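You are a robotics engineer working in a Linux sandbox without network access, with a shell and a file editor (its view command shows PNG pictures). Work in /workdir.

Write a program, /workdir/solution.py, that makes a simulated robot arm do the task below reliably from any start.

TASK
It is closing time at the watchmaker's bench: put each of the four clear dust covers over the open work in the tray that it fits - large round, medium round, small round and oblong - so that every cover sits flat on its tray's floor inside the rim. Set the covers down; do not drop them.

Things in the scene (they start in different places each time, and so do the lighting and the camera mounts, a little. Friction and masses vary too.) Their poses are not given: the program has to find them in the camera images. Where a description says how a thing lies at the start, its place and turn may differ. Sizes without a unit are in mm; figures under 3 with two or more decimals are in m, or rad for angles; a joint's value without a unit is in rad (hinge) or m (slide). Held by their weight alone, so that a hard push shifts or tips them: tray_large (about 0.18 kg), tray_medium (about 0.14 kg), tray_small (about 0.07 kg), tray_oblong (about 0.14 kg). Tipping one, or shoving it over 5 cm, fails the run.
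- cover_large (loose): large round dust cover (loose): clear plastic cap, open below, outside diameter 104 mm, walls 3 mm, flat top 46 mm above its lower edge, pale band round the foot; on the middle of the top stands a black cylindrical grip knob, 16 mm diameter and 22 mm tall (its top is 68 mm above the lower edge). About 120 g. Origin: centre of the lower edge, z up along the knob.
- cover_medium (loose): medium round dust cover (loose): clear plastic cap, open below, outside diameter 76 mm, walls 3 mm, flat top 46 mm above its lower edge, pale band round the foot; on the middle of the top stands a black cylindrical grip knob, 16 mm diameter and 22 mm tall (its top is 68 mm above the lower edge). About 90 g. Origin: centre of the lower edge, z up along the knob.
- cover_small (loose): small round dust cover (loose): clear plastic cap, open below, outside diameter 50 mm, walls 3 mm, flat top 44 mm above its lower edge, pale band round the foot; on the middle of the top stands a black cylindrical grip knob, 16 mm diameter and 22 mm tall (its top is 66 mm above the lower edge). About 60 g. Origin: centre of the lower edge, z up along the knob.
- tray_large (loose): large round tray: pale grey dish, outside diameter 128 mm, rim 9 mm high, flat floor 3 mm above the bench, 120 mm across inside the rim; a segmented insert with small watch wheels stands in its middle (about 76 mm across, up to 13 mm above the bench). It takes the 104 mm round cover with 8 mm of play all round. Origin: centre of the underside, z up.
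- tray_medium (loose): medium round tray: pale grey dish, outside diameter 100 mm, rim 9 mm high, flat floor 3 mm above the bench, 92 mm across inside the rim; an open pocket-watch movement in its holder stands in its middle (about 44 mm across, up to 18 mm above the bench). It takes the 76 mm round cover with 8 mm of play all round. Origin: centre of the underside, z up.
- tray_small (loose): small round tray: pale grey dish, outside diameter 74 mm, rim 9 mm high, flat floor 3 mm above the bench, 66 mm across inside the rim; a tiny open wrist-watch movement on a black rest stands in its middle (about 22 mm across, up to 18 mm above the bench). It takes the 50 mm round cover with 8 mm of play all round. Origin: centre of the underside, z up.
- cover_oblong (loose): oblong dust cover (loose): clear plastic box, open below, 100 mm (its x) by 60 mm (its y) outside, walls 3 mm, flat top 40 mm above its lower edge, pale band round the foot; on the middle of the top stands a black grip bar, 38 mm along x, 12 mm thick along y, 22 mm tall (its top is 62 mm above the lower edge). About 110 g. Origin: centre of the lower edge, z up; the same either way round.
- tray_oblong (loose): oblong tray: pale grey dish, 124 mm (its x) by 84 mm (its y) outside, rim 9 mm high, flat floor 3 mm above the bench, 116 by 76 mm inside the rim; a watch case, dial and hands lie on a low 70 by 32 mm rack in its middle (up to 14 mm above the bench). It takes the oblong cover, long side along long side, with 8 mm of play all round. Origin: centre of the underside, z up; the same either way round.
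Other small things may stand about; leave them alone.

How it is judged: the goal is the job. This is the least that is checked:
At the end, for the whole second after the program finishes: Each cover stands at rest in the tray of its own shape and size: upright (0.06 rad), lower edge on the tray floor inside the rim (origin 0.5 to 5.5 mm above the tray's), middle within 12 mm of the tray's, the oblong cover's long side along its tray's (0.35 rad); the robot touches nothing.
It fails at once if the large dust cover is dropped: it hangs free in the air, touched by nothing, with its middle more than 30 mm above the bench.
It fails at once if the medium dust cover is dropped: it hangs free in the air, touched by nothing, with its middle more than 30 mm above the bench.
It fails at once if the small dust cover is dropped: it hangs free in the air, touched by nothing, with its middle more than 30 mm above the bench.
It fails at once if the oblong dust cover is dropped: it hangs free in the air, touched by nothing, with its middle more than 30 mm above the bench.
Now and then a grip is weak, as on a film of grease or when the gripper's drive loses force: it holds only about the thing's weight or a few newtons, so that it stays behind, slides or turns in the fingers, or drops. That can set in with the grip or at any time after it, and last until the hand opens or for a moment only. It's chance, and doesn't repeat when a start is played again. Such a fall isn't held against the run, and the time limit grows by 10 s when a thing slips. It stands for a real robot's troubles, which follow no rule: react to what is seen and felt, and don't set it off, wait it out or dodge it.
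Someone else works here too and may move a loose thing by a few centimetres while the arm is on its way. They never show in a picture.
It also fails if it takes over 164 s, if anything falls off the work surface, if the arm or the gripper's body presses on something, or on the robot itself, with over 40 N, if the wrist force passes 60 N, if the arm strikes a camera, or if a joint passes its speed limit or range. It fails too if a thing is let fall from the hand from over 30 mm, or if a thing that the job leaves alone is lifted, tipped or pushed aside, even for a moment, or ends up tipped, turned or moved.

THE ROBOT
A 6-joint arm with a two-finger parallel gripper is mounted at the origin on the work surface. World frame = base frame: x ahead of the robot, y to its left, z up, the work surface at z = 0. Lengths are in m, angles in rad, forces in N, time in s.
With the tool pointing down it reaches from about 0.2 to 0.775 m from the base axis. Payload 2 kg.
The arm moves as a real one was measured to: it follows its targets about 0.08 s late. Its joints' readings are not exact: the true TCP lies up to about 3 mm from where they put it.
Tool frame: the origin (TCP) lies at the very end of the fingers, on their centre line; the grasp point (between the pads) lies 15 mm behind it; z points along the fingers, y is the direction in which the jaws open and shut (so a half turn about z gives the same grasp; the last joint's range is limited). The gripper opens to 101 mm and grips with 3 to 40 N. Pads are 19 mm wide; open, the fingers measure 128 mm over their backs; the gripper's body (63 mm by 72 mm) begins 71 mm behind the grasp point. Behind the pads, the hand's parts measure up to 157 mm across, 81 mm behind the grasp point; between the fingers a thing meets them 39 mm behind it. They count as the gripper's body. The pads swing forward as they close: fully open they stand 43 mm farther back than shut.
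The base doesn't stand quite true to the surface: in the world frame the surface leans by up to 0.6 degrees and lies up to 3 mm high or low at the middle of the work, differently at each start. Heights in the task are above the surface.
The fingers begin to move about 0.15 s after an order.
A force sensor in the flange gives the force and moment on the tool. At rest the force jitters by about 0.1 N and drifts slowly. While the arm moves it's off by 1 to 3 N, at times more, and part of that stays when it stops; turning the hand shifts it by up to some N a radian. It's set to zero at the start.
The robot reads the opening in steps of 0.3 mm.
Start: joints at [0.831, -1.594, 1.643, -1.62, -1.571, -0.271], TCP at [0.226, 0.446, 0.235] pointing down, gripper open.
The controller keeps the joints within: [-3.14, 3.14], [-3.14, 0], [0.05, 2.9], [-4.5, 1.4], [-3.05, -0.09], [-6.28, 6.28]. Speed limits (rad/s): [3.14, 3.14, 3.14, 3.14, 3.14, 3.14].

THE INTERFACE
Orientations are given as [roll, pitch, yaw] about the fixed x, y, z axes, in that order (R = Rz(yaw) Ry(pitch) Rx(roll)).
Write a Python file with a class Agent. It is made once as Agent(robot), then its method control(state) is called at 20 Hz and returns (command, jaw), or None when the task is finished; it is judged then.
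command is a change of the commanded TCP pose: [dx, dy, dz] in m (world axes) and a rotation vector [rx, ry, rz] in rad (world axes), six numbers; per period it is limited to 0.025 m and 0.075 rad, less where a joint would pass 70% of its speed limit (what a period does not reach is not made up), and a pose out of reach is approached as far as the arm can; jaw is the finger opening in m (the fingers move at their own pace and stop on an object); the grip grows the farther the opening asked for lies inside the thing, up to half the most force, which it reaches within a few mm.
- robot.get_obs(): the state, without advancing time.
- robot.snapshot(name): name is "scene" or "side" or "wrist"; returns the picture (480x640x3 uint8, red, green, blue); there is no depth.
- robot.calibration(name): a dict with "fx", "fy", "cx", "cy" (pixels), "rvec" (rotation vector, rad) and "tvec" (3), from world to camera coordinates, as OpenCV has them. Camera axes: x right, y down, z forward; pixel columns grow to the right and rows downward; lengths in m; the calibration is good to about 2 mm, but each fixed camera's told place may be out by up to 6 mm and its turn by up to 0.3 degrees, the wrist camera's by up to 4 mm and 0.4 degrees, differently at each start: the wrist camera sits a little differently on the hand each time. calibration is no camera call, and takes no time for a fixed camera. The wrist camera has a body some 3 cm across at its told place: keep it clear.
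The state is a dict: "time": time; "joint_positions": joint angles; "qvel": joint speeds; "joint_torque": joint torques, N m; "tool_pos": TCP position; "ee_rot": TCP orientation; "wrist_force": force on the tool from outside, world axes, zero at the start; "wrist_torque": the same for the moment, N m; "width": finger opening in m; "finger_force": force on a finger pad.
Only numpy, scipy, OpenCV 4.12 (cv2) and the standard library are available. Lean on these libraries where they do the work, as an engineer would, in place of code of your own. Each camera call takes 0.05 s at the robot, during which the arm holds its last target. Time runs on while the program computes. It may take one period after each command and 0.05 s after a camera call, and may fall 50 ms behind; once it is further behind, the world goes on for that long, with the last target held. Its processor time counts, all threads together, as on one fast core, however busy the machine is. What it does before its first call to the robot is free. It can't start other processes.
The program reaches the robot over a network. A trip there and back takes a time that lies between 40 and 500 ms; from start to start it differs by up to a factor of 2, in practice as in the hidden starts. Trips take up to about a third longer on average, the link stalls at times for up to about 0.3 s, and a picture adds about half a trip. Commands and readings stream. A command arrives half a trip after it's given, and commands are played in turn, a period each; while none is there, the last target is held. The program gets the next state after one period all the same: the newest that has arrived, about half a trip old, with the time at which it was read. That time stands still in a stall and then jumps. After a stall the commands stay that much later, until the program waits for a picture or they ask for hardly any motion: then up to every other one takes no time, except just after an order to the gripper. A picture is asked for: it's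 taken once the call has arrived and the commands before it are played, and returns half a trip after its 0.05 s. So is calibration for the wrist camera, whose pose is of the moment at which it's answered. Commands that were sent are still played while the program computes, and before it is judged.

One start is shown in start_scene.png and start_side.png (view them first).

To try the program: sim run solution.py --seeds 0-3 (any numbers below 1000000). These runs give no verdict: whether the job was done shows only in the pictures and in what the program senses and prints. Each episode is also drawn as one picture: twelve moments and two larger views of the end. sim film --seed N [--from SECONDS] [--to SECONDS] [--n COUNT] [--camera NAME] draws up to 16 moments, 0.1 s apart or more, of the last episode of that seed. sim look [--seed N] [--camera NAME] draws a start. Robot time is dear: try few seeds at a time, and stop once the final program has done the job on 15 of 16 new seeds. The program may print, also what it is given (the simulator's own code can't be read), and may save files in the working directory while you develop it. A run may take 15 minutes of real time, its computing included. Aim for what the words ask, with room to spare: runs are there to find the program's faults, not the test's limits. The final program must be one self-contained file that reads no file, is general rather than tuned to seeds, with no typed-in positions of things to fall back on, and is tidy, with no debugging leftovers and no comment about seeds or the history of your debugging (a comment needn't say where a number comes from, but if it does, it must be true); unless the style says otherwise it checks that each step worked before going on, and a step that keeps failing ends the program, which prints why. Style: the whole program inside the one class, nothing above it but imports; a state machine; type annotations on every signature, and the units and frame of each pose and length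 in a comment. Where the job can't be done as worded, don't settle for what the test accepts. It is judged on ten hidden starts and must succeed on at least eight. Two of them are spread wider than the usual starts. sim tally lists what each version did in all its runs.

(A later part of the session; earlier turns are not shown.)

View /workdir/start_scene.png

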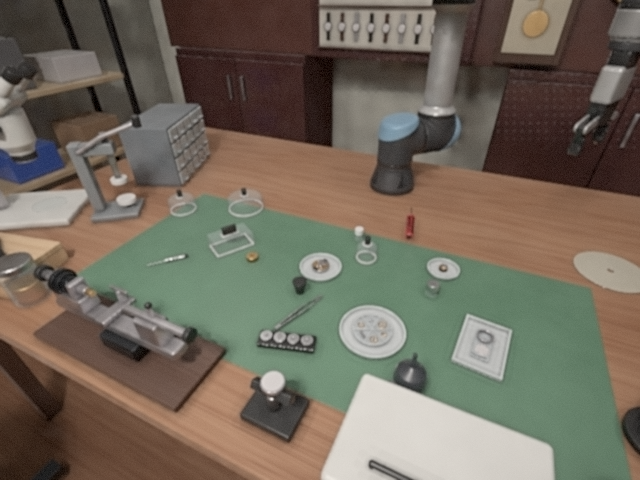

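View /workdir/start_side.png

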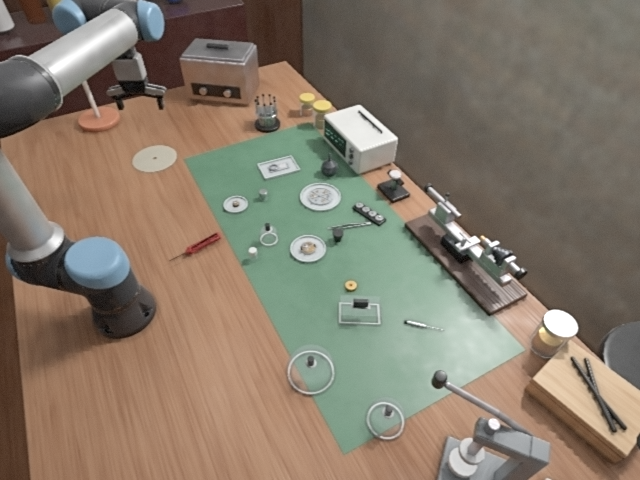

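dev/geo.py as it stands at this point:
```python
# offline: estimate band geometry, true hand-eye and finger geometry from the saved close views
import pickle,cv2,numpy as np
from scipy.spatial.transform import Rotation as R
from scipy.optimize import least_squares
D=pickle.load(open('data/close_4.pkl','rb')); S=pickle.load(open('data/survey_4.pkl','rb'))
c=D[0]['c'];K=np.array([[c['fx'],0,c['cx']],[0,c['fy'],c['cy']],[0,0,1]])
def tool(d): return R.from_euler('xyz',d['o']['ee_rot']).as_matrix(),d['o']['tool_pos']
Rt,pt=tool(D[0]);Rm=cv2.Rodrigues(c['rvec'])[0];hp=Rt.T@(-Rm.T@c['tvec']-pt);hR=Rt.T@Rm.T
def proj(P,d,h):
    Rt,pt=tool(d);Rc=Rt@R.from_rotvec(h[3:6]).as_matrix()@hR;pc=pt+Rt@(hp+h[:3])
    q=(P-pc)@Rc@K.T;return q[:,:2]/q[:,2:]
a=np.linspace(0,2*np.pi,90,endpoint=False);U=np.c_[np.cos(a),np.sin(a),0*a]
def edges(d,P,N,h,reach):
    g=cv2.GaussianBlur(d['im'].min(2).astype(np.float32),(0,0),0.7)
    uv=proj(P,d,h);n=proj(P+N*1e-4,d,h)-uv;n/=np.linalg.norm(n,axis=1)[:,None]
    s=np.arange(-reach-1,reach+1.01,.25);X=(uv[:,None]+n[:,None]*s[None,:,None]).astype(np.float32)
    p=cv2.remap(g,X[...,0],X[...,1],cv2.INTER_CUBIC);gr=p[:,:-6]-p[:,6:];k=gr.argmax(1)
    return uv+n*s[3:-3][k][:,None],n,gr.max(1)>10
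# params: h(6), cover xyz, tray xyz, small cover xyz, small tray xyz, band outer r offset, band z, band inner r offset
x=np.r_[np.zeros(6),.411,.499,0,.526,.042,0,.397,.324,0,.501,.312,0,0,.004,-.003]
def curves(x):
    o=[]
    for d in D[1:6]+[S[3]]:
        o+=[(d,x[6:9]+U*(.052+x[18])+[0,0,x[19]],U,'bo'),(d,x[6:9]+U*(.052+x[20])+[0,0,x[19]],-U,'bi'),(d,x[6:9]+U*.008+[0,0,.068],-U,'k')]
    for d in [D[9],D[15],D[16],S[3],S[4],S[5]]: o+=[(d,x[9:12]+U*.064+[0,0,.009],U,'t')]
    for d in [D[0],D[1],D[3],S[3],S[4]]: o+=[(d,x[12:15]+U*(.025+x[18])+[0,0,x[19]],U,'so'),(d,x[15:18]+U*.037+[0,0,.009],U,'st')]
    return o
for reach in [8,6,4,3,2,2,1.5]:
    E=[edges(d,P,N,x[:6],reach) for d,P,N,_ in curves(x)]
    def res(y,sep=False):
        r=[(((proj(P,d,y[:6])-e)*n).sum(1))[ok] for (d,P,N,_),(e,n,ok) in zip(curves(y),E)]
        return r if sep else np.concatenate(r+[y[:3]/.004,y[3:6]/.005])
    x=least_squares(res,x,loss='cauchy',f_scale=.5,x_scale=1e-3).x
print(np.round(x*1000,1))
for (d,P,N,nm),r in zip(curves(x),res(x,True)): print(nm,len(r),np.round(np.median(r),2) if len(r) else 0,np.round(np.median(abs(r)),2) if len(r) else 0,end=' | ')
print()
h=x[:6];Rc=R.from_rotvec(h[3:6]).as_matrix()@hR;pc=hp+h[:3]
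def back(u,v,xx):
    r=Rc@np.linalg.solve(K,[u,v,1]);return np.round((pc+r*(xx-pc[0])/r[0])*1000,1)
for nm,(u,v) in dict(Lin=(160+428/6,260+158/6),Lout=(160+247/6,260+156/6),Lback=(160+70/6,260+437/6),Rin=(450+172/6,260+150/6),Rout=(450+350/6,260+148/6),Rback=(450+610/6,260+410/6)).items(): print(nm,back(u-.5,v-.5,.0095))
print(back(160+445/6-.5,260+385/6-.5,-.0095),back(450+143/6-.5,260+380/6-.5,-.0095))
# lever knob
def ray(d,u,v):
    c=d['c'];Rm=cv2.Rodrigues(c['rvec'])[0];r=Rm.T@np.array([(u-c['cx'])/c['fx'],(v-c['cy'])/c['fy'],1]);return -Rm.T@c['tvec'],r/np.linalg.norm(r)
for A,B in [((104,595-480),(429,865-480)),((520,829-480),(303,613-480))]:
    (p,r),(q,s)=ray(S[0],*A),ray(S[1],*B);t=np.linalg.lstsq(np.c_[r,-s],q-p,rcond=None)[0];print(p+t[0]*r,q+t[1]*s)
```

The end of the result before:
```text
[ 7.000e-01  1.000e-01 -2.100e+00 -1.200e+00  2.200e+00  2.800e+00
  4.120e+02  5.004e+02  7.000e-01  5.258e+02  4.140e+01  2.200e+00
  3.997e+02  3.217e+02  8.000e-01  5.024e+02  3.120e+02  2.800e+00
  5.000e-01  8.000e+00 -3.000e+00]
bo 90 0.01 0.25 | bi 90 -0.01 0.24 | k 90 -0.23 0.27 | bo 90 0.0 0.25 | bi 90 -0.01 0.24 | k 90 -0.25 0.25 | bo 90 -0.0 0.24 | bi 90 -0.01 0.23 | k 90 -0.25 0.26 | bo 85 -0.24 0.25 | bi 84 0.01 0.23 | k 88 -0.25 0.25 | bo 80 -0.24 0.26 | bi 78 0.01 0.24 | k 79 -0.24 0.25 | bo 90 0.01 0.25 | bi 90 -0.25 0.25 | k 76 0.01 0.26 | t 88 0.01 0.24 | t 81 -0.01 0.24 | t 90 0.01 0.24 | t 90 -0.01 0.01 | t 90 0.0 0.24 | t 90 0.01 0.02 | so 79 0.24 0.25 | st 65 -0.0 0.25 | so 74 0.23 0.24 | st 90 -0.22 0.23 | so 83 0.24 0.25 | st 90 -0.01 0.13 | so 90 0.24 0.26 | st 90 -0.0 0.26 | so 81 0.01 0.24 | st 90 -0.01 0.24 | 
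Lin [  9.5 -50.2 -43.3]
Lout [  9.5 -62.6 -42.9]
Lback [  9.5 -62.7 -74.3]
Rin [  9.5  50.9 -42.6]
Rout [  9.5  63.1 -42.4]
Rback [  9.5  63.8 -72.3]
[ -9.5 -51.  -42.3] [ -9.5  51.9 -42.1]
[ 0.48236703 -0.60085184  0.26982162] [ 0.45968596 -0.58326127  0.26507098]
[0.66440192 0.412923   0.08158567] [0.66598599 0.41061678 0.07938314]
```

```bash
cd /workdir; cat > solution.py <<'E'
from collections import Counter
from enum import Enum, auto
from typing import Any, Generator, NamedTuple, Optional

import cv2
import numpy as np
from scipy.ndimage import map_coordinates
from scipy.optimize import least_squares
from scipy.spatial.transform import Rotation


class Agent:
    """Puts four dust covers into their trays, guided by the wrist camera and by touch.

    Lengths are in m, angles in rad, forces in N and times in s throughout.
    A pose is [x, y, z, tilt_x, tilt_y, yaw]: a turn by yaw about z, then by the rotation
    vector (tilt_x, tilt_y, 0). Poses are in the world frame unless a comment says otherwise.
    The hand frame is the tool frame turned half round its x axis: its origin is the TCP, x
    points to the camera's side, and z points up when the fingers point down.
    """

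    class State(Enum):
        SURVEY = auto()
        CHOOSE = auto()
        REACH = auto()
        GRASP = auto()
        LIFT = auto()
        CARRY = auto()
        LOWER = auto()
        RELEASE = auto()
        VERIFY = auto()
        RECOVER = auto()
        DONE = auto()

    class Shape(NamedTuple):
        """A cover or a tray; m, in its own frame."""
        half_x: float  # half the outside length
        half_y: float  # half the outside width
        top: float  # height of a cover's flat top; 0 for a tray

    class View(NamedTuple):
        """A wrist picture and where it was taken."""
        image: np.ndarray  # red, green, blue
        pale: np.ndarray  # smoothed least of the three colours: high on white and grey things
        hand: np.ndarray  # 4x4, hand frame in the world frame

    class Edges(NamedTuple):
        """Outline samples in a thing's own frame; in the picture the paler side is on their left."""
        points: np.ndarray  # m
        tangents: np.ndarray  # unit vectors
        on_grip: np.ndarray  # true for the samples on a cover's black grip

    class Sighting(NamedTuple):
        pose: np.ndarray  # world frame
        score: float  # 0 to 1: how much of the outline the picture bears out

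    class GripLost(Exception):
        """The cover has left the fingers."""

    class GiveUp(Exception):
        """A step keeps failing."""

    Command = tuple[list[float], float]  # TCP step (m and rad, world axes) and jaw opening (m)
    Motion = Generator[Command, None, Any]
    Step = Generator[Command, None, State]

    COVERS = {"large": Shape(0.052, 0.052, 0.046), "medium": Shape(0.038, 0.038, 0.046),
              "small": Shape(0.025, 0.025, 0.044), "oblong": Shape(0.050, 0.030, 0.040)}
    TRAYS = {"large": Shape(0.064, 0.064, 0.0), "medium": Shape(0.050, 0.050, 0.0),
             "small": Shape(0.037, 0.037, 0.0), "oblong": Shape(0.062, 0.042, 0.0)}

    # Details of the things; m, in their own frames.
    RIM_TOP = 0.009
    FLOOR = 0.003
    PLAY = 0.008
    BAND_TOP = 0.008
    BAND_OUT, BAND_IN = 0.0005, -0.003  # the band's edges, outward from the cover's outside
    GRIP_HEIGHT = 0.022
    KNOB_HALF = (0.008, 0.008)
    BAR_HALF = (0.019, 0.006)

    # The fully open fingers; m, hand frame.
    FINGER_HALF_WIDTH = 0.0095
    FINGER_THICKNESS = 0.0125
    FINGER_SETBACK = 0.043

    PERIOD = 0.05
    JAW_WIDE, JAW_READY, JAW_SHUT = 0.101, 0.045, 0.0  # openings, m
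    GRIP_FORCE = 10.0  # N on a pad, the least that counts as a firm grip
    TOUCH_FORCE = 3.0  # N upward on the tool
    GRASP_ABOVE_TOP = 0.005  # m, TCP above a cover's flat top
    HOVER_ABOVE_TOP = 0.045  # m, likewise
    TRAVEL_Z = 0.15  # m, TCP above the bench: a held cover clears the things on the mat
    VIEW_BACK = 0.075  # m along world -x from a thing to the TCP for a free view of it
    FREE_SPEED, CARRY_SPEED, NEAR_SPEED = 0.42, 0.28, 0.15  # peak, m/s
    TURN_SPEED = 1.3  # peak, rad/s

    # Survey stations as (bearing, radius) of the TCP about the base; rad, m.
    STATIONS = ((0.7, 0.44), (0.0, 0.44), (-0.7, 0.44))
    SPARE_STATIONS = ((-1.0, 0.36), (-0.6, 0.56), (-0.3, 0.33), (0.0, 0.56),
                      (0.3, 0.33), (0.6, 0.56), (1.0, 0.36))
    SURVEY_Z, SURVEY_TILT = 0.33, 0.35  # m, rad: this tilt points the camera straight down
    BENCH_MIDDLE, BENCH_HALF = (0.48, 0.0), (0.36, 0.68)  # m, world x and y: where to search
    FINE_CELL, MAP_CELL = 0.002, 0.005  # m per cell: outline search, clutter map

    SURE, LIKELY = 0.7, 0.45  # sighting scores: in free view, partly hidden by the hand
    MAX_TRIES = 6
    RECHECK_UNTIL = 125.0  # s: no second round of inspection is begun later than this

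    def __init__(self, robot: Any) -> None:
        self.robot = robot
        self.obs = robot.get_obs()
        self.target = self._pose(self._hand(), 0.0)  # commanded pose of the hand
        self.jaw = self.JAW_WIDE
        self.intrinsics = np.eye(3)
        self.mount = np.eye(4)  # camera frame in the hand frame
        self._read_calibration()

        self.poses: dict[Agent.Shape, np.ndarray] = {}  # last seen poses of covers and trays
        self.clutter = np.zeros((1, 1), np.uint8)  # top view of the bench: 1 where something lies
        self.to_place = list(self.COVERS)
        self.to_recheck: list[str] = []
        self.name = self.to_place[0]  # the pair being worked on
        self.held = np.zeros(6)  # pose of the gripped cover in the hand frame
        self.holding = False
        self.tries: Counter = Counter()

        self.state = self.State.SURVEY
        self.handlers = {
            self.State.SURVEY: self._survey, self.State.CHOOSE: self._choose,
            self.State.REACH: self._reach, self.State.GRASP: self._grasp,
            self.State.LIFT: self._lift, self.State.CARRY: self._carry,
            self.State.LOWER: self._lower, self.State.RELEASE: self._release,
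            self.State.VERIFY: self._verify, self.State.RECOVER: self._recover}
        self.step = self._survey()

    def control(self, state: dict[str, Any]) -> Optional[Command]:
        """Runs the current state's handler for one period; a handler returns the next state."""
        self.obs = state
        while self.state is not self.State.DONE:
            try:
                return next(self.step)
            except StopIteration as finished:
                self._enter(finished.value)
            except self.GripLost:
                self._enter(self.State.RECOVER)
            except self.GiveUp as reason:
                print(f"Stopped in {self.state.name}: {reason}")
                self._enter(self.State.DONE)
        return None

    def _enter(self, state: State) -> None:
        self.state = state
        if state is not self.State.DONE:
            self.step = self.handlers[state]()

    def _failed(self, what: str) -> None:
        """Reports a failed step and gives up if it has failed too often."""
        what = f"{self.name}: {what}"
        self.tries[what] += 1
        if self.tries[what] >= self.MAX_TRIES:
            raise self.GiveUp(f"{what}, {self.MAX_TRIES} times")
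        print(f"{self.obs['time']:.1f} s, {what}")

    @property
    def cover(self) -> Shape:
        return self.COVERS[self.name]

    @property
    def tray(self) -> Shape:
        return self.TRAYS[self.name]

    # ------------------------------------------------------------------ states

    def _survey(self) -> Step:
        """Finds the camera's true mount, every cover and tray, and the clutter."""
        views = []
        for station in self.STATIONS:
            views.append((yield from self._look_from(station)))
        self._calibrate_on_fingers(views)
        self.jaw = self.JAW_READY
        shapes = [*self.COVERS.values(), *self.TRAYS.values()]
        yield from self._search_bench(shapes, views, self.SPARE_STATIONS)
        self._map_clutter(views)
        return self.State.CHOOSE

    def _choose(self) -> Step:
        """Takes the nearest cover still to place; then inspects the earlier ones once more."""
        yield from self._rise()
        if self.to_place:
            self.name = min(self.to_place, key=lambda name: self._apart(
                self.poses[self.COVERS[name]], self.target))
            return self.State.REACH
        self.to_recheck = [name for name in self.to_recheck if name != self.name]
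        if self.to_recheck and self.obs["time"] < self.RECHECK_UNTIL:
            self.name = min(self.to_recheck, key=lambda name: self._apart(
                self.poses[self.TRAYS[name]], self.target))
            return self.State.VERIFY
        print("All four covers were seen seated in their trays.")
        return self.State.DONE

    def _reach(self) -> Step:
        """Hovers over the cover's grip and checks that the cover is still there."""
        self.jaw = self.JAW_READY
        hover = self._over_cover(self.HOVER_ABOVE_TOP)
        yield from self._travel(hover)
        view = yield from self._look()
        if not self._track(view, self.cover, self.LIKELY):
            self._failed("cover not seen below the hand")
            yield from self._find(self.cover)
            return self.State.REACH
        if self._apart(hover, self._over_cover(self.HOVER_ABOVE_TOP)) > 0.008:
            self._failed("cover has moved")
            return self.State.REACH
        return self.State.GRASP

    def _grasp(self) -> Step:
        """Lowers the fingers round the grip, checks that it is between them, and closes."""
        grasp = self._over_cover(self.GRASP_ABOVE_TOP)
        yield from self._move(self._over_cover(0.030), self.NEAR_SPEED)
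        if (yield from self._feel(grasp, lead=0.004, force=8.0)):
            self._failed("fingers met something on the way down")
            return self.State.RECOVER
        view = yield from self._look()
        seen = self._track(view, self.cover, self.LIKELY)
        if not seen or self._apart(grasp, self._over_cover(self.GRASP_ABOVE_TOP)) > 0.005:
            self._failed("grip is not between the fingers")
            return self.State.RECOVER
        yield from self._set_jaw(self.JAW_SHUT)
        if not self._grip_present() or self.obs["finger_force"] < self.GRIP_FORCE:
            self._failed("no firm grip")
            return self.State.RECOVER
        self.holding = True
        self.held = self._in_hand(self.poses[self.cover], view)
        return self.State.LIFT

    def _lift(self) -> Step:
        """Lifts the cover a little, checks that it came along, and takes it up."""
        start, height_in_hand = self.target.copy(), self.held[2]
        yield from self._move(self._shifted(start, dz=0.010), self.NEAR_SPEED)
        self._track_held((yield from self._look()))
        slid = height_in_hand - self.held[2]
        if slid > 0.004 or self.obs["finger_force"] < self.GRIP_FORCE:
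            self._failed("cover slides in the fingers")
            yield from self._feel(start, lead=0.0015, force=self.TOUCH_FORCE)
            return self.State.RECOVER
        yield from self._rise()
        return self.State.CARRY

    def _carry(self) -> Step:
        """Carries the cover to where both it and its tray are in free view, and measures both."""
        station = self._view_station(self.tray)
        yield from self._rise()
        yield from self._follow(self._route(station), self.CARRY_SPEED)
        view = yield from self._look()
        self._track_held(view)
        if not self._track(view, self.tray, self.LIKELY):
            self._failed("tray not seen")
            yield from self._find(self.tray)
            return self.State.CARRY
        if self._apart(station, self._view_station(self.tray)) > 0.015:
            self._failed("tray has moved")
            return self.State.CARRY
        return self.State.LOWER

    def _lower(self) -> Step:
        """Brings the cover over the work, checks the tray again, and feels for its floor."""
        hover = self._over_tray(0.028)
        yield from self._travel(hover)
        view = yield from self._look()
        before = self.poses[self.tray]
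        if not self._still_there(view, self.tray):
            self._failed("tray is not below the cover")
            return self.State.CARRY
        yield from self._move(self._over_tray(0.018), self.NEAR_SPEED)
        touched = yield from self._feel(self._over_tray(0.003), lead=0.0025, force=4.0)
        if not touched:
            touched = yield from self._feel(self._over_tray(-0.008), lead=0.0013,
                                            force=self.TOUCH_FORCE)
        view = yield from self._look()
        if not touched or not self._still_there(view, self.tray):
            self._failed("cover did not come down on the tray's floor")
            self.poses[self.tray] = before
            return self.State.CARRY
        return self.State.RELEASE

    def _release(self) -> Step:
        """Lets go of the standing cover and draws the fingers straight back."""
        self.poses[self.cover] = self._pose(self._hand() @ self._matrix(self.held), 0.0)
        yield from self._let_go()
        return self.State.VERIFY

    def _verify(self) -> Step:
        """Checks from above that the cover stands inside its tray's rim."""
        yield from self._travel(self._view_station(self.tray))
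        view = yield from self._look()
        for shape in (self.tray, self.cover):
            if not self._track(view, shape, self.LIKELY):
                self._failed("cover or tray not seen for inspection")
                yield from self._find(shape)
                return self.State.VERIFY
        if not self._seated():
            self._failed("cover is not seated")
            return self.State.REACH
        if self.name in self.to_place:
            self.to_place.remove(self.name)
            self.to_recheck.append(self.name)
        return self.State.CHOOSE

    def _recover(self) -> Step:
        """Opens the hand, backs off and finds the cover again."""
        if self.holding and not self._grip_present():
            self._failed("cover slipped from the fingers")
            self.poses[self.cover] = np.r_[self.obs["tool_pos"][:2], 0.0, 0.0, 0.0, 0.0]
        yield from self._let_go()
        yield from self._find(self.cover)
        return self.State.REACH

    # ------------------------------------------------------------------ goals and checks

    def _hand_yaw(self, shape: Shape) -> float:
        """World yaw of the hand over a thing; keeps the camera off the tools at the bench's ends."""
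        pose = self.poses[shape]
        if self._is_round(shape):
            return 0.0
        wanted = -1.2 * np.clip(pose[1] / 0.5, -1.0, 1.0) ** 3
        return wanted + self._wrap(pose[5] - wanted, np.pi)

    def _over_cover(self, height: float) -> np.ndarray:
        """Hand pose on the cover's axis, the TCP `height` above the cover's flat top."""
        pose = self.poses[self.cover].copy()
        pose[:3] = (self._matrix(pose) @ [0.0, 0.0, self.cover.top + height, 1.0])[:3]
        pose[5] = self._hand_yaw(self.cover)
        return self._levelled(pose)

    def _over_tray(self, height: float) -> np.ndarray:
        """Hand pose that holds the cover's lower edge level, `height` above the tray's floor."""
        yaw = self._hand_yaw(self.tray)
        goal = np.r_[self.poses[self.tray][:3] + [0.0, 0.0, self.FLOOR + height], 0.0, 0.0, yaw]
        held = self._matrix(self._levelled(self.held))
        return self._pose(self._matrix(goal) @ np.linalg.inv(held), yaw)

    def _view_station(self, shape: Shape) -> np.ndarray:
        """Hand pose from which the camera looks straight down on a thing, past the hand."""
        x, y = self.poses[shape][:2]
        return np.array([x - self.VIEW_BACK, y, self.TRAVEL_Z, 0.0, 0.0, 0.0])

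    def _in_hand(self, pose: np.ndarray, view: View) -> np.ndarray:
        """The cover's pose in the hand frame, with the yaw that symmetry leaves open removed."""
        held = self._pose(np.linalg.inv(view.hand) @ self._matrix(pose), 0.0)
        held[5] = 0.0 if self._is_round(self.cover) else self._wrap(held[5], np.pi)
        return held

    def _grip_present(self) -> bool:
        return abs(self.obs["width"] - 2 * self._grip_half(self.cover)[1]) < 0.005

    def _seated(self) -> bool:
        """Whether the cover's whole lower edge is inside the rim and down on the floor."""
        relative = np.linalg.inv(self._matrix(self.poses[self.tray])) @ self._matrix(self.poses[self.cover])
        edge = self._outline(self.cover.half_x, self.cover.half_y, 0.0)[0]
        edge = edge @ relative[:3, :3].T + relative[:3, 3]
        if self._is_round(self.cover):
            off_centre = np.hypot(edge[:, 0], edge[:, 1]).max() - self.cover.half_x
        else:
            off_centre = (np.abs(edge[:, :2]) - self.cover[:2]).max()
        upright = relative[2, 2] > np.cos(0.06)
        return bool(off_centre < self.PLAY - 0.001 and upright
                    and abs(relative[2, 3] - self.FLOOR) < 0.005)

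    # ------------------------------------------------------------------ motion

    def _send(self, pose: np.ndarray) -> Motion:
        """Commands a hand pose for one period and watches the grip."""
        turn = self._matrix(pose)[:3, :3] @ self._matrix(self.target)[:3, :3].T
        command = [*(pose[:3] - self.target[:3]), *cv2.Rodrigues(turn)[0].ravel()]
        self.target = pose.copy()
        yield command, self.jaw
        if self.holding and not self._grip_present():
            raise self.GripLost

    def _wait(self, periods: int) -> Motion:
        for _ in range(periods):
            yield from self._send(self.target)

    def _follow(self, path: np.ndarray, speed: float) -> Motion:
        """Moves through a row of hand poses, starting and stopping smoothly."""
        path = np.vstack([self.target, path])
        legs = np.diff(path, axis=0)
        times = np.maximum(np.linalg.norm(legs[:, :3], axis=1) / speed,
                           np.linalg.norm(legs[:, 3:], axis=1) / self.TURN_SPEED)
        times = np.r_[0.0, np.cumsum(times)]
        if times[-1] < 1e-4:
            return
        ramp = int(np.clip(np.ceil(times[-1] / self.PERIOD) + 2, 4, 9))
        cruise = max(0, int(np.ceil(times[-1] / self.PERIOD)) - ramp)
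        rise = np.sin((np.arange(ramp) + 0.5) / ramp * np.pi / 2) ** 2
        progress = np.cumsum(np.r_[rise, np.ones(cruise), rise[::-1]])
        for moment in progress / progress[-1] * times[-1]:
            yield from self._send(np.array([np.interp(moment, times, axis) for axis in path.T]))

    def _move(self, pose: np.ndarray, speed: float) -> Motion:
        yield from self._follow(pose[None], speed)

    def _rise(self) -> Motion:
        """Goes straight up to the travelling height."""
        if self.target[2] < self.TRAVEL_Z:
            speed = self.NEAR_SPEED if self.holding else self.FREE_SPEED
            yield from self._move(self._shifted(self.target, self.TRAVEL_Z - self.target[2]), speed)

    def _travel(self, pose: np.ndarray) -> Motion:
        """Goes up, across and down to a hand pose."""
        yield from self._rise()
        above = self._shifted(pose, max(0.0, self.TRAVEL_Z - pose[2]))
        yield from self._move(above, self.CARRY_SPEED if self.holding else self.FREE_SPEED)
        yield from self._move(pose, self.NEAR_SPEED)

    def _settle(self) -> Motion:
        """Waits until the readings show the arm at its target, or standing short of it."""
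        resting_since = self.obs["time"]
        while True:
            error = np.abs(self._pose(self._hand(), self.target[5]) - self.target)
            if np.abs(self.obs["qvel"]).max() > 0.01:
                resting_since = self.obs["time"]
            elif error[:3].max() < 0.0005 and error[3:].max() < 0.002:
                return
            elif self.obs["time"] - resting_since > 1.0:
                self.target = self._pose(self._hand(), self.target[5])
                return
            yield from self._wait(1)

    def _feel(self, goal: np.ndarray, lead: float, force: float) -> Motion:
        """Creeps to a hand pose; returns True, with the push eased, if it touches on the way.

        The target never runs more than `lead` ahead of the last reading, which bounds the
        contact force whatever the delay on the link.
        """
        yield from self._settle()
        start, distance = self.target.copy(), np.linalg.norm(goal[:3] - self.target[:3])
        direction = (goal[:3] - start[:3]) / distance
        unloaded, sent, deadline = self.obs["wrist_force"][2], 0.0, self.obs["time"] + 15.0
        while self.obs["time"] < deadline:
            reached = (self.obs["tool_pos"] - start[:3]) @ direction
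            if self.obs["wrist_force"][2] - unloaded > force:
                yield from self._send(start + (goal - start) * (reached + 0.0002) / distance)
                return True
            if reached > distance - 0.0003:
                return False
            sent = max(sent, min(sent + lead / 4, reached + lead, distance))
            yield from self._send(start + (goal - start) * sent / distance)
        raise self.GiveUp("the arm does not follow its target")

    def _set_jaw(self, opening: float) -> Motion:
        """Orders an opening and waits until the fingers have reached it or press on something."""
        self.jaw = opening
        deadline = self.obs["time"] + 1.8
        while self.obs["time"] < deadline:
            yield from self._wait(1)
            gripping = opening == self.JAW_SHUT and self.obs["finger_force"] > self.GRIP_FORCE
            if gripping or abs(self.obs["width"] - opening) < 0.002:
                break
        yield from self._wait(2)

    def _let_go(self) -> Motion:
        """Opens the fingers and draws them back along their own axis."""
        self.holding = False
        yield from self._set_jaw(self.JAW_READY)
        if self.obs["width"] < self.JAW_READY - 0.010:
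            raise self.GiveUp("the fingers do not open")
        if self.target[2] < self.TRAVEL_Z - 0.04:
            back = np.r_[0.03 * self._matrix(self.target)[:3, 2], 0.0, 0.0, 0.0]
            yield from self._move(self.target + back, self.NEAR_SPEED)

    def _route(self, goal: np.ndarray) -> np.ndarray:
        """Hand poses along a curve to `goal` over bare bench, where a slip would do least harm."""
        span = goal[:2] - self.target[:2]
        length = np.linalg.norm(span)
        if length < 0.1:
            return goal[None]
        taken = self.clutter.copy()
        for shape, pose in self.poses.items():
            if shape != self.cover:
                self._paint(taken, shape, pose, 0.0, 1)
        room = cv2.distanceTransform(1 - taken, cv2.DIST_L2, 3) * self.MAP_CELL
        risk = np.clip(1.0 - (room - self.cover.half_x) / 0.02, 0.0, 1.0)

        share = np.linspace(0.0, 1.0, 41)
        line = self.target + share[:, None] * (goal - self.target)
        swings = np.linspace(-1.0, 1.0, 21) * min(0.5, length)
        early, late = (swing.reshape(-1, 1) for swing in np.meshgrid(swings, swings))
        aside = 3 * share * (1 - share) * (early * (1 - share) + late * share)
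        curves = line[:, :2] + aside[..., None] * np.array([-span[1], span[0]]) / length
        steps = np.linalg.norm(np.diff(curves, axis=1), axis=2)
        cells = (curves[:, 1:] - np.subtract(self.BENCH_MIDDLE, self.BENCH_HALF)) / self.MAP_CELL
        exposure = map_coordinates(risk, [cells[..., 1], cells[..., 0]], order=1, mode="nearest")
        cost = (steps * (1.0 + 8.0 * exposure)).sum(axis=1)
        radius = np.linalg.norm(curves, axis=2)
        stray = ((radius < 0.29) | (radius > 0.72) | (curves[..., 0] < 0.2) | (curves[..., 0] > 0.68)
                 | (np.abs(curves[..., 1]) > np.maximum(0.45, np.abs(line[:, 1]) + 0.001)))
        line[:, :2] = curves[np.argmin(cost + 10.0 * stray.sum(axis=1))]
        return line[1:]

    # ------------------------------------------------------------------ looking

    def _look(self) -> Motion:
        """Returns a wrist view taken with the arm at rest."""
        yield from self._settle()
        image = self.robot.snapshot("wrist")
        self.obs = self.robot.get_obs()
        yield from self._wait(1)
        pale = cv2.GaussianBlur(image.min(axis=2).astype(np.float32), (0, 0), 0.7)
        return self.View(image, pale, self._hand())

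    def _look_from(self, station: tuple[float, float]) -> Motion:
        """Returns the view from a survey station."""
        bearing, radius = station
        outward = np.array([np.cos(bearing), np.sin(bearing)])
        tilt = self.SURVEY_TILT * np.array([outward[1], -outward[0]])
        yield from self._rise()
        yield from self._move(np.r_[radius * outward, self.SURVEY_Z, tilt, bearing], self.FREE_SPEED)
        return (yield from self._look())

    def _search_bench(self, shapes: list[Shape], views: list[View],
                      stations: tuple[tuple[float, float], ...]) -> Motion:
        """Finds the shapes in the given views, adding views from the stations while need be."""
        views, stations = list(views), list(stations)
        found: list[tuple[Agent.Shape, Agent.Sighting]] = []
        while True:
            for view in views:
                sightings = self._detect(view, shapes, np.r_[self.BENCH_MIDDLE, 0.0], self.BENCH_HALF)
                found.extend(sightings)
            chosen: dict[Agent.Shape, np.ndarray] = {}
            for shape, sighting in sorted(found, key=lambda item: -item[1].score):
                free = all(self._apart(sighting.pose, other) > 0.04 for other in chosen.values())
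                if shape not in chosen and free and sighting.score > (self.SURE if stations else self.LIKELY):
                    chosen[shape] = sighting.pose
            if len(chosen) == len(shapes):
                self.poses.update(chosen)
                return
            if not stations:
                missing = [f"{name} {kind}" for kind, group in (("cover", self.COVERS), ("tray", self.TRAYS))
                           for name, shape in group.items() if shape in shapes and shape not in chosen]
                raise self.GiveUp(f"not found standing on the bench: {', '.join(missing)}")
            views = [(yield from self._look_from(stations.pop(0)))]

    def _find(self, shape: Shape) -> Motion:
        """Finds a thing again: round where it was last, failing that all over the bench."""
        yield from self._travel(self._shifted(self._view_station(shape), 0.05))
        view = yield from self._look()
        if not self._track(view, shape, self.SURE, within=0.2):
            yield from self._search_bench([shape], [view], self.STATIONS[::-1] + self.SPARE_STATIONS[::-1])

    def _track(self, view: View, shape: Shape, least_score: float, within: float = 0.08) -> bool:
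        """Updates a thing's pose if it is seen near where it was last; returns whether it was."""
        last = self.poses[shape]
        sightings = [sighting for _, sighting in self._detect(view, [shape], last[:3], (within, within))]
        sightings.append(self._refine(view, shape, last))
        best = max(sightings, key=lambda sighting: sighting.score)
        if best.score >= least_score:
            self.poses[shape] = best.pose
        return best.score >= least_score

    def _still_there(self, view: View, shape: Shape) -> bool:
        """Whether a partly hidden thing is where it was last seen."""
        sighting = self._refine(view, shape, self.poses[shape])
        return sighting.score > 0.35 and self._apart(sighting.pose, self.poses[shape]) < 0.003

    def _track_held(self, view: View) -> None:
        """Measures the cover's pose in the hand from its band, allowing for sliding and turning."""
        edges = self._edges(self.cover, None)
        pivot = self.cover.top + self.GRIP_HEIGHT / 2
        spread = np.array([0.002, 0.002, 0.008, 0.02, 0.06, 0.02])
        camera = view.hand @ self.mount
        best, best_score = self.held, self.LIKELY
        for slide, swing in ((0.0, 0.0), (0.008, 0.0), (0.003, 0.12), (0.003, -0.12)):
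            guess = self.held + [pivot * -swing, 0.0, -slide, 0.0, swing, 0.0]
            pose, matched = self._fit(view.pale, self.mount, edges, guess, spread, pivot, (7, 3, 2))
            if matched.mean() > best_score + 0.03:
                best, best_score = pose, matched.mean()
        self.held = best

    # ------------------------------------------------------------------ vision

    def _read_calibration(self) -> None:
        told = self.robot.calibration("wrist")
        self.intrinsics = np.array([[told["fx"], 0.0, told["cx"]], [0.0, told["fy"], told["cy"]], [0, 0, 1.0]])
        world_in_camera = np.eye(4)
        world_in_camera[:3, :3] = Rotation.from_rotvec(np.ravel(told["rvec"])).as_matrix()
        world_in_camera[:3, 3] = np.ravel(told["tvec"])
        self.mount = np.linalg.inv(world_in_camera @ self._hand())

    def _calibrate_on_fingers(self, views: list[View]) -> None:
        """Corrects the camera's told place on the hand from the outline of the open fingers."""
        front, tip = self.FINGER_HALF_WIDTH, self.FINGER_SETBACK
        inner = self.obs["width"] / 2
        outer = inner + self.FINGER_THICKNESS
        corners = np.array([[-front, inner, tip], [front, inner, tip],
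                            [front, outer, tip], [front, outer, tip + 0.028]])
        points, tangents = [], []
        for side in (corners[::-1], corners * [1.0, -1.0, 1.0]):
            for begin, end in zip(side[:-1], side[1:]):
                points.append(np.linspace(begin, end, 18)[3:-3])
                tangents.append(np.tile((end - begin) / np.linalg.norm(end - begin), (12, 1)))
        edges = self.Edges(np.vstack(points), np.vstack(tangents), np.zeros(72, bool))
        bright = np.mean([view.image.max(axis=2) for view in views], axis=0).astype(np.float32)
        spread = np.array([0.004, 0.004, 0.004, 1e-4, 1e-4, 0.005])
        error, matched = self._fit(cv2.GaussianBlur(bright, (0, 0), 0.7), self.mount, edges,
                                   np.zeros(6), spread, 0.0, (18, 8, 3, 2))
        if matched.mean() > 0.6 and np.linalg.norm(error[:3]) < 0.010:
            self.mount = np.linalg.inv(self._matrix(error)) @ self.mount
        else:
            print("Fingers not made out; using the camera's told place.")

    def _top_view(self, view: View, picture: np.ndarray, corner: np.ndarray, size: np.ndarray,
                  cell: float) -> np.ndarray:
        """Resamples a picture on a level grid from `corner` (world): columns along x, rows along y."""
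        grid = np.array([[cell, 0, corner[0]], [0, cell, corner[1]], [0, 0, corner[2]], [0, 0, 1.0]])
        homography = self.intrinsics @ np.linalg.inv(view.hand @ self.mount)[:3] @ grid
        columns, rows = np.round(size / cell).astype(int)
        return cv2.warpPerspective(picture, homography, (columns, rows),
                                   flags=cv2.WARP_INVERSE_MAP | cv2.INTER_LINEAR)

    def _detect(self, view: View, shapes: list[Shape], middle: np.ndarray,
                half: tuple[float, float]) -> list[tuple[Shape, Sighting]]:
        """Sightings of the shapes within `half` (world x, y) of `middle`, by matching outlines."""
        cell, margin = self.FINE_CELL, 40  # margin: half a template, in cells
        half = np.add(half, margin * cell)
        corner = np.r_[middle[:2] - half, middle[2] + self.BAND_TOP]
        top = self._top_view(view, view.pale, corner, 2 * half, cell)
        left, low, columns, rows = cv2.boundingRect(cv2.dilate((top > 0).astype(np.uint8), np.ones((41, 41))))
        if min(columns, rows) <= 2 * margin:
            return []
        top, corner = top[low:low + rows, left:left + columns], corner + [left * cell, low * cell, 0.0]
        slope = np.dstack([cv2.Sobel(top, cv2.CV_32F, 1, 0), cv2.Sobel(top, cv2.CV_32F, 0, 1)])
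        slope *= (cv2.erode(top, np.ones((5, 5))) > 0)[..., None] / (cv2.magnitude(*cv2.split(slope))[..., None] + 60)

        sightings = []
        for shape in shapes:
            yaws = [0.0] if self._is_round(shape) else np.arange(30) * np.pi / 30
            responses = np.array([cv2.matchTemplate(slope, self._template(shape, yaw, margin), cv2.TM_CCORR)
                                  for yaw in yaws])
            response = responses.max(axis=0)
            for _ in range(3):
                _, peak, _, (column, row) = cv2.minMaxLoc(response)
                if peak < 0.12:
                    break
                place = corner[:2] + (np.array([column, row]) + margin) * cell
                guess = np.r_[place, middle[2], 0.0, 0.0, yaws[responses[:, row, column].argmax()]]
                sightings.append((shape, self._refine(view, shape, guess)))
                if sightings[-1][1].score > 0.9:
                    break
                cv2.circle(response, (column, row), 10, 0.0, -1)
        return sightings

    def _template(self, shape: Shape, yaw: float, margin: int) -> np.ndarray:
        """The brightness slopes that a tray's rim or a cover's band makes in a top view."""
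        edges, turn = self._edges(shape, None), self._matrix(np.r_[np.zeros(5), yaw])[:2, :2]
        columns, rows = np.round(edges.points[:, :2] @ turn.T / self.FINE_CELL).astype(int).T + margin
        template = np.zeros((2 * margin + 1, 2 * margin + 1, 2), np.float32)
        to_pale = edges.tangents[:, 1::-1] * [-1.0, 1.0] @ turn.T
        np.add.at(template, (rows, columns), to_pale / len(rows))
        return template

    def _refine(self, view: View, shape: Shape, guess: np.ndarray) -> Sighting:
        """Fits a cover or tray to the view, starting from a rough pose."""
        camera = view.hand @ self.mount
        lean = 0.15 if shape.top else 0.005  # a cover may rest on something, a tray lies flat
        spread = np.array([0.02, 0.02, 0.01, lean, lean, 1e-4 if self._is_round(shape) else 0.2])
        eye = (np.linalg.inv(self._matrix(guess)) @ camera)[:3, 3]
        edges = self._edges(shape, eye)
        pose, matched = self._fit(view.pale, camera, edges, guess, spread, 0.0, (5, 3, 2))
        score = matched[~edges.on_grip].mean()
        if shape.top:
            score *= min(1.0, 0.2 + matched[edges.on_grip].mean())
        else:
            score *= self._grey_floor(view, shape, pose) * (abs(pose[2]) < 0.018)
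        return self.Sighting(pose, float(score))

    def _grey_floor(self, view: View, shape: Shape, pose: np.ndarray) -> float:
        """1 if what lies inside the outline is a tray's grey floor, less if the bench shows there."""
        ring = self._outline(shape.half_x - 0.011, shape.half_y - 0.011, self.FLOOR)[0]
        pixels = self._project(ring, np.linalg.inv(view.hand @ self.mount) @ self._matrix(pose))
        colours = cv2.remap(view.image, pixels[None].astype(np.float32), None, cv2.INTER_LINEAR)[0]
        saturation = np.median(1.0 - colours.min(axis=1) / (colours.max(axis=1) + 1e-6))
        return float(np.interp(saturation, [0.08, 0.18], [1.0, 0.3]))

    def _fit(self, picture: np.ndarray, camera: np.ndarray, edges: Edges, guess: np.ndarray,
             spread: np.ndarray, pivot: float, reaches: tuple[int, ...]) -> tuple[np.ndarray, np.ndarray]:
        """Moves an outline onto the picture's edges; returns its pose and which samples match.

        `camera` (4x4), `guess` and the result share one frame. `spread` says how far the pose may
        stray from the guess, the position taken `pivot` up the thing's axis. Each of `reaches` is
        one round's search distance in pixels.
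        """
        to_camera = np.linalg.inv(camera)
        anchor = np.r_[(self._matrix(guess) @ [0.0, 0.0, pivot, 1.0])[:3], guess[3:]]
        pose = guess

        def misses(change: np.ndarray) -> np.ndarray:
            trial = guess + change * spread
            placed = self._matrix(trial)
            gaps = ((self._project(edges.points, to_camera @ placed) - seen) * normals).sum(axis=1)
            strayed = (np.r_[placed[:3, 3] + pivot * placed[:3, 2], trial[3:]] - anchor) / spread
            softened = gaps / np.sqrt(1.0 + np.abs(gaps) / reach + (2.0 * gaps / reach) ** 2)
            return np.r_[softened * clear, strayed]

        for reach in reaches:
            placed = to_camera @ self._matrix(pose)
            pixels = self._project(edges.points, placed)
            along = self._project(edges.points + 1e-4 * edges.tangents, placed) - pixels
            normals = along[:, ::-1] * [-1.0, 1.0] / (np.linalg.norm(along, axis=1)[:, None] + 1e-12)
            offsets = np.arange(-reach - 0.75, reach + 0.8, 0.25)
            probes = (pixels[:, None] + normals[:, None] * offsets[:, None]).astype(np.float32)
            profiles = cv2.remap(picture, probes, None, cv2.INTER_CUBIC, borderMode=cv2.BORDER_REPLICATE)
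            drops = profiles[:, :-6] - profiles[:, 6:]
            best = drops.argmax(axis=1)
            seen = pixels + normals * offsets[3:-3][best, None]
            clear = (drops.max(axis=1) > 9.0) & (best > 0) & (best < drops.shape[1] - 1)
            change = least_squares(misses, (pose - guess) / spread, method="lm", max_nfev=40,
                                   ftol=1e-3, xtol=1e-3).x
            pose = guess + change * spread
        return pose, clear & (np.abs(misses(change)[:-6]) < 0.55)

    def _map_clutter(self, views: list[View]) -> None:
        """Marks where the bench shows things other than the covers and trays."""
        corner = np.r_[np.subtract(self.BENCH_MIDDLE, self.BENCH_HALF), 0.0]
        size = 2 * np.array(self.BENCH_HALF)
        past_hand = np.zeros(views[0].pale.shape, np.uint8)
        past_hand[:275] = past_hand[:345, 265:440] = 1  # pixels that the open hand does not hide
        marks = []
        for view in views:
            odd = cv2.absdiff(view.image, cv2.medianBlur(view.image, 61)).max(axis=2) > 35
            odd = cv2.dilate(odd.astype(np.uint8), np.ones((3, 3))) * past_hand
            marks.append(self._top_view(view, odd, corner, size, self.MAP_CELL))
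        self.clutter = np.max(marks, axis=0)
        for shape, pose in self.poses.items():
            self._paint(self.clutter, shape, pose, 0.025 if shape.top else 0.010, 0)

    def _paint(self, grid: np.ndarray, shape: Shape, pose: np.ndarray, grow: float, value: int) -> None:
        """Fills a thing's footprint, widened by `grow`, in a map of the bench."""
        placed = self._matrix(pose)
        outline = self._outline(shape.half_x + grow, shape.half_y + grow, 0.0)[0]
        world = (outline @ placed[:3, :3].T + placed[:3, 3])[:, :2]
        cells = (world - np.subtract(self.BENCH_MIDDLE, self.BENCH_HALF)) / self.MAP_CELL
        cv2.fillPoly(grid, [np.round(cells).astype(np.int32)], value)

    # ------------------------------------------------------------------ geometry

    def _edges(self, shape: Shape, eye: Optional[np.ndarray]) -> Edges:
        """A tray's rim or a cover's band; with an `eye` (own frame), the grip's outline as well."""
        if not shape.top:
            points, tangents = self._outline(shape.half_x, shape.half_y, self.RIM_TOP)
            return self.Edges(points, tangents, np.zeros(len(points), bool))
        outer = self._outline(shape.half_x + self.BAND_OUT, shape.half_y + self.BAND_OUT, self.BAND_TOP)
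        inner = self._outline(shape.half_x + self.BAND_IN, shape.half_y + self.BAND_IN, self.BAND_TOP)
        points, tangents = np.vstack([outer[0], inner[0]]), np.vstack([outer[1], -inner[1]])
        band_samples = len(points)
        if eye is not None:
            grip, along = self._outline(*self._grip_half(shape), shape.top + self.GRIP_HEIGHT)
            faces_eye = np.cross(eye - grip, along)[:, 2] > 0
            grip[faces_eye, 2] = shape.top  # there the outline runs along the grip's foot
            points, tangents = np.vstack([points, grip[::2]]), np.vstack([tangents, -along[::2]])
        return self.Edges(points, tangents, np.arange(len(points)) >= band_samples)

    @staticmethod
    def _outline(half_x: float, half_y: float, z: float) -> tuple[np.ndarray, np.ndarray]:
        """Points and tangents anticlockwise round a level circle or, if the halves differ, rectangle."""
        if half_x == half_y:
            angles = np.arange(80) * 2 * np.pi / 80
            cos, sin = np.cos(angles), np.sin(angles)
            return np.c_[half_x * cos, half_x * sin, np.full(80, z)], np.c_[-sin, cos, np.zeros(80)]
        corners = np.array([[1, -1, 1], [1, 1, 1], [-1, 1, 1], [-1, -1, 1]]) * [half_x, half_y, z]
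        sides = np.roll(corners, -1, axis=0) - corners
        counts = (16, 24, 16, 24)
        shares = np.concatenate([np.linspace(0.06, 0.94, count) for count in counts])[:, None]
        corners, sides = np.repeat(corners, counts, axis=0), np.repeat(sides, counts, axis=0)
        return corners + shares * sides, sides / np.linalg.norm(sides, axis=1)[:, None]

    def _grip_half(self, shape: Shape) -> tuple[float, float]:
        return self.KNOB_HALF if self._is_round(shape) else self.BAR_HALF

    def _project(self, points: np.ndarray, in_camera: np.ndarray) -> np.ndarray:
        """Pixels of points given in a frame whose 4x4 pose in the camera frame is `in_camera`."""
        rays = (points @ in_camera[:3, :3].T + in_camera[:3, 3]) @ self.intrinsics.T
        return rays[:, :2] / rays[:, 2:]

    def _hand(self) -> np.ndarray:
        """4x4 pose of the hand frame in the world frame, as last read."""
        hand = np.eye(4)
        hand[:3, :3] = Rotation.from_euler("xyz", self.obs["ee_rot"]).as_matrix() * [1.0, -1.0, -1.0]
        hand[:3, 3] = self.obs["tool_pos"]
        return hand

    @staticmethod
    def _matrix(pose: np.ndarray) -> np.ndarray:
        matrix = np.eye(4)
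        matrix[:3, :3] = (cv2.Rodrigues(np.array([pose[3], pose[4], 0.0]))[0]
                          @ cv2.Rodrigues(np.array([0.0, 0.0, pose[5]]))[0])
        matrix[:3, 3] = pose[:3]
        return matrix

    @classmethod
    def _pose(cls, matrix: np.ndarray, near_yaw: float) -> np.ndarray:
        """The pose of a 4x4 matrix, with the yaw within half a turn of `near_yaw`."""
        tilt = Rotation.align_vectors(matrix[:3, 2], [0.0, 0.0, 1.0])[0]
        yaw = (tilt.inv() * Rotation.from_matrix(matrix[:3, :3])).as_rotvec()[2]
        return np.r_[matrix[:3, 3], tilt.as_rotvec()[:2], near_yaw + cls._wrap(yaw - near_yaw, 2 * np.pi)]

    @staticmethod
    def _levelled(pose: np.ndarray) -> np.ndarray:
        """The pose without its tilt if that is too small to be told from measuring error."""
        return pose if np.hypot(pose[3], pose[4]) > 0.06 else pose * [1, 1, 1, 0, 0, 1]

    @staticmethod
    def _shifted(pose: np.ndarray, dz: float) -> np.ndarray:
        return pose + [0.0, 0.0, dz, 0.0, 0.0, 0.0]

    @staticmethod
    def _apart(first: np.ndarray, second: np.ndarray) -> float:
        """Level distance between two poses."""
        return float(np.linalg.norm(first[:2] - second[:2]))

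    @staticmethod
    def _wrap(angle: float, period: float) -> float:
        return (angle + period / 2) % period - period / 2

    @staticmethod
    def _is_round(shape: Shape) -> bool:
        return shape.half_x == shape.half_y
E
cat > dev/off.py <<'E'
import sys,pickle,time,cv2,numpy as np
sys.path.insert(0,'/workdir')
from solution import Agent
np.set_printoptions(precision=1,suppress=True,linewidth=200)
class Rb:
    def __init__(s,d): s.d=d
    def get_obs(s): return s.d['o']
    def calibration(s,n): return s.d['c']
def mk(d): return Agent(Rb(d))
def view(a,d):
    a.obs=d['o'];return a.View(d['im'],cv2.GaussianBlur(d['im'].min(2).astype(np.float32),(0,0),.7),a._hand())
NAME={**{v:'c_'+k for k,v in Agent.COVERS.items()},**{v:'t_'+k for k,v in Agent.TRAYS.items()}}
if __name__=='__main__':
    S=pickle.load(open('data/survey_4.pkl','rb'));D=pickle.load(open('data/close_4.pkl','rb'))
    a=mk(S[2]);V=[view(a,d) for d in S[3:]];m=a.mount.copy();a._calibrate_on_fingers(V);print((a.mount-m)[:3,3]*1000)
    for v in V:
        t=time.process_time();r=a._detect(v,list(NAME),np.r_[a.BENCH_MIDDLE,0],a.BENCH_HALF);print('time',time.process_time()-t)
        for s,g in r: print(NAME[s],g.pose*1000,round(g.score,2))
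    for _ in a._search_bench(list(NAME),V,a.SPARE_STATIONS): raise SystemExit('missing')
    a._map_clutter(V);cv2.imwrite('a.png',cv2.resize(a.clutter.T[::-1,::-1]*255,None,fx=3,fy=3,interpolation=0))
    a.name='large'
    for i in [1,2,3,4,5,6]: 
        v=view(a,D[i]);t=time.process_time();print(i,a._track(v,a.cover,.3),round(time.process_time()-t,2),a.poses[a.cover]*1000,a._refine(v,a.cover,a.poses[a.cover]).score)
    a.held=a._in_hand(a.poses[a.cover],v);print(a.held*1000)
    for i in range(6,14):
        v=view(a,D[i]);a._track_held(v);print(i,a.held*1000)
    for i in range(9,17):
        v=view(a,D[i]);g=a._refine(v,a.tray,a.poses[a.tray]);print(i,g.pose*1000,g.score)
    a.poses[a.cover]=a.poses[a.tray].copy()
    for i in (14,15,16):
        v=view(a,D[i]);print(a._track(v,a.cover,.3),a._track(v,a.tray,.3),a.poses[a.cover]*1000,a._refine(v,a.cover,a.poses[a.cover]).score,a._seated())
E
OMP_NUM_THREADS=1 python3 dev/off.py
```

```text
[ 0.7 -0.3  1.5]
time 1.01521422
c_large [410.8 500.5  -1.1  -9.8  13.5  -0. ] 0.72
c_large [514.   56.   33.  -21.7  22.8   0. ] 0.09
c_large [267.4  -0.3   1.5 -69.4 -51.1   0. ] 0.03
c_medium [503.3 312.7  -7.9 -20.8  84.2  -0. ] 0.55
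c_medium [522.7  42.4   9.1 -13.2  -2.2  -0. ] 0.12
c_medium [401.3 513.   -4.9  -9.4  49.8  -0. ] 0.11
c_small [398.2 322.   -3.6 -51.2  82.3  -0. ] 0.88
c_small [ 404.5  526.7    1.3 -124.7   73.7   -0. ] 0.1
c_small [429.6 519.1   2.  -52.6  47.2  -0. ] 0.06
c_oblong [ 338.4 -194.5   -0.6  -38.6   16.8 2470.7] 0.33
c_oblong [ 390.9  505.1    3.1   46.9   59.  1252.3] 0.11
c_oblong [ 446.4   29.8    6.8    7.4  -36.8 1359.4] 0.07
t_large [524.3  41.2   1.2  -0.4   0.7   0. ] 1.0
t_medium [413.1 507.8  18.6   0.    0.1  -0. ] 0.0
t_medium [531.1  54.   -1.2   0.1  -0.2  -0. ] 0.36
t_medium [ 351.1 -113.9   -6.7    0.5   -0.4   -0. ] 0.17
t_small [500.4 312.2   3.1   0.1  -0.1  -0. ] 1.0
t_oblong [ 334.7 -206.   -28.     2.7   -2.2 2458.8] 0.0
t_oblong [ 206.2  256.5    4.1   -0.     0.  2079.1] 0.11
t_oblong [ 338.    73.8   -4.6    0.1    0.1 2374.7] 0.11
time 0.8776063360000002
c_large [523.   35.3   5.3 -16.4 105.4   0. ] 0.11
c_large [ 381.6 -152.7   -5.9  -82.    19.5    0. ] 0.15
c_large [ 403.4 -172.4    0.2  -74.8   -9.8    0. ] 0.08
c_medium [ 406.6 -304.4   -0.9    3.9   12.    -0. ] 0.7
c_medium [503.3 322.8 -14.3  -5.4   5.7   0. ] 0.2
c_medium [524.3  41.9   6.5  83.7  91.7   0. ] 0.32
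c_small [399.  324.7  -3.  -11.   15.4  -0. ] 0.6
c_small [ 644.8 -310.3   -0.8  -64.7   52.1    0. ] 0.11
c_small [496.4 301.2  23.9 144.7 115.3   0. ] 0.11
c_oblong [ 628.3 -329.8   -1.7    8.4   14.5 1083.4] 0.54
c_oblong [ 380.8 -149.9   -5.3    2.3  -44.3 3081.8] 0.32
c_oblong [ 638.3 -362.1   -8.7   44.5  -24.7 2664.8] 0.1
t_large [525.1  41.8   1.3   0.    0.   -0. ] 1.0
t_medium [ 399.3 -312.3    2.1   -0.5    0.2   -0. ] 0.15
t_medium [210.9 170.   -5.6   0.   -0.2   0. ] 0.19
t_medium [ 634.1 -351.8    3.3   -0.2   -0.2   -0. ] 0.14
t_small [501.7 311.4   4.3   0.4   0.2   0. ] 1.0
t_oblong [ 394.  -159.5    3.6    0.6    0.1 3073.3] 0.95
time 1.0441678689999998
c_large [515.3  43.7  -2.7 138.6  44.1   0. ] 0.23
c_large [ 384.  -149.3   -8.1 -122.7   37.1    0. ] 0.14
c_large [ 221.8 -229.     1.    -3.4  -77.9   -0. ] 0.13
c_medium [ 408.3 -303.1   -2.5   -6.8    4.7   -0. ] 0.71
c_medium [ 526.6   40.     3.7 -133.7  -20.1    0. ] 0.2
c_medium [ 508.7 -445.5   46.2  -19.3   39.1   -0. ] 0.16
c_small [ 417.2 -293.4    3.9   73.1   91.4   -0. ] 0.11
c_small [ 539.4 -482.1    0.7   49.3   55.1    0. ] 0.1
c_small [ 398.6 -310.9    5.2  122.7  -92.4   -0. ] 0.13
c_oblong [ 630.8 -328.9   -4.4    5.9   29.9 1089.3] 0.7
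c_oblong [ 409.3 -170.3  -19.4 -136.3  -59.9 3057. ] 0.33
c_oblong [ 240.7 -234.4   -3.8  -29.1   20.6 1566.3] 0.31
t_large [525.9  42.    2.8   0.3   0.2  -0. ] 1.0
t_medium [ 521.8 -461.3    2.3    0.    -0.4    0. ] 1.0
t_small [ 406.9 -301.7   16.6   -0.    -0.1   -0. ] 0.52
t_small [528.9  46.8  -7.8  -1.4   0.5  -0. ] 0.7
t_small [ 419.1 -159.1   14.7    0.4   -0.1    0. ] 0.29
t_oblong [ 394.9 -159.4    3.9    0.    -0.  3073.5] 1.0
1 True 0.02 [412.6 500.    0.   -6.1   2.9  -0. ] 0.785
2 True 0.03 [411.7 499.7   0.1  -5.    5.8   0. ] 0.71140625
3 True 0.02 [411.3 500.6   0.1  -1.7   6.4   0. ] 0.8
4 True 0.02 [411.5 500.7   0.5  -0.1   6.   -0. ] 0.703125
5 True 0.04 [411.6 500.6   0.8   1.    6.    0. ] 0.6140625
6 True 0.03 [411.6 499.    0.6   1.6   4.3   0. ] 0.42328125000000005
[  0.5  -0.1 -53.6   1.3   4.7   0. ]
6 [  0.4  -0.1 -53.9  -1.   12.3  -0. ]
7 [  0.4  -0.1 -54.2  -2.4  19.9   0. ]
8 [  0.4  -0.1 -54.2  -1.5  22.7   0. ]
9 [  0.3  -0.  -54.2  -4.1  17.    0. ]
10 [  0.1  -0.1 -54.4  -3.1  14.6  -0. ]
11 [  0.3  -0.1 -54.   -0.7  13.3  -0. ]
12 [  0.3  -0.  -54.   -2.2  13.5  -0. ]
13 [ -0.   -0.1 -53.9  -3.8  20.9   0. ]
9 [525.2  41.6   1.4  -0.4   0.8  -0. ] 0.975
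10 [525.2  41.7   2.   -0.5   0.8  -0. ] 0.75
11 [525.3  41.7   2.2  -1.    1.2   0. ] 0.6875
12 [525.4  41.7   2.2  -0.5   1.4  -0. ] 0.8
13 [525.2  41.8   2.   -0.8   1.6   0. ] 0.7875
14 [525.4  41.7   2.2  -0.3   1.4   0. ] 0.85
15 [525.1  41.8   2.2  -0.8   1.    0. ] 0.875
16 [525.   41.6   1.5  -0.4   0.9   0. ] 1.0
True True [527.6  41.7   3.2  -1.3   6.3  -0. ] 0.49781250000000005 True
True True [527.2  41.7   2.5  -1.4   9.1   0. ] 0.6525000000000001 True
True True [527.2  41.5   1.4  -3.1  12.3  -0. ] 0.79 True
```

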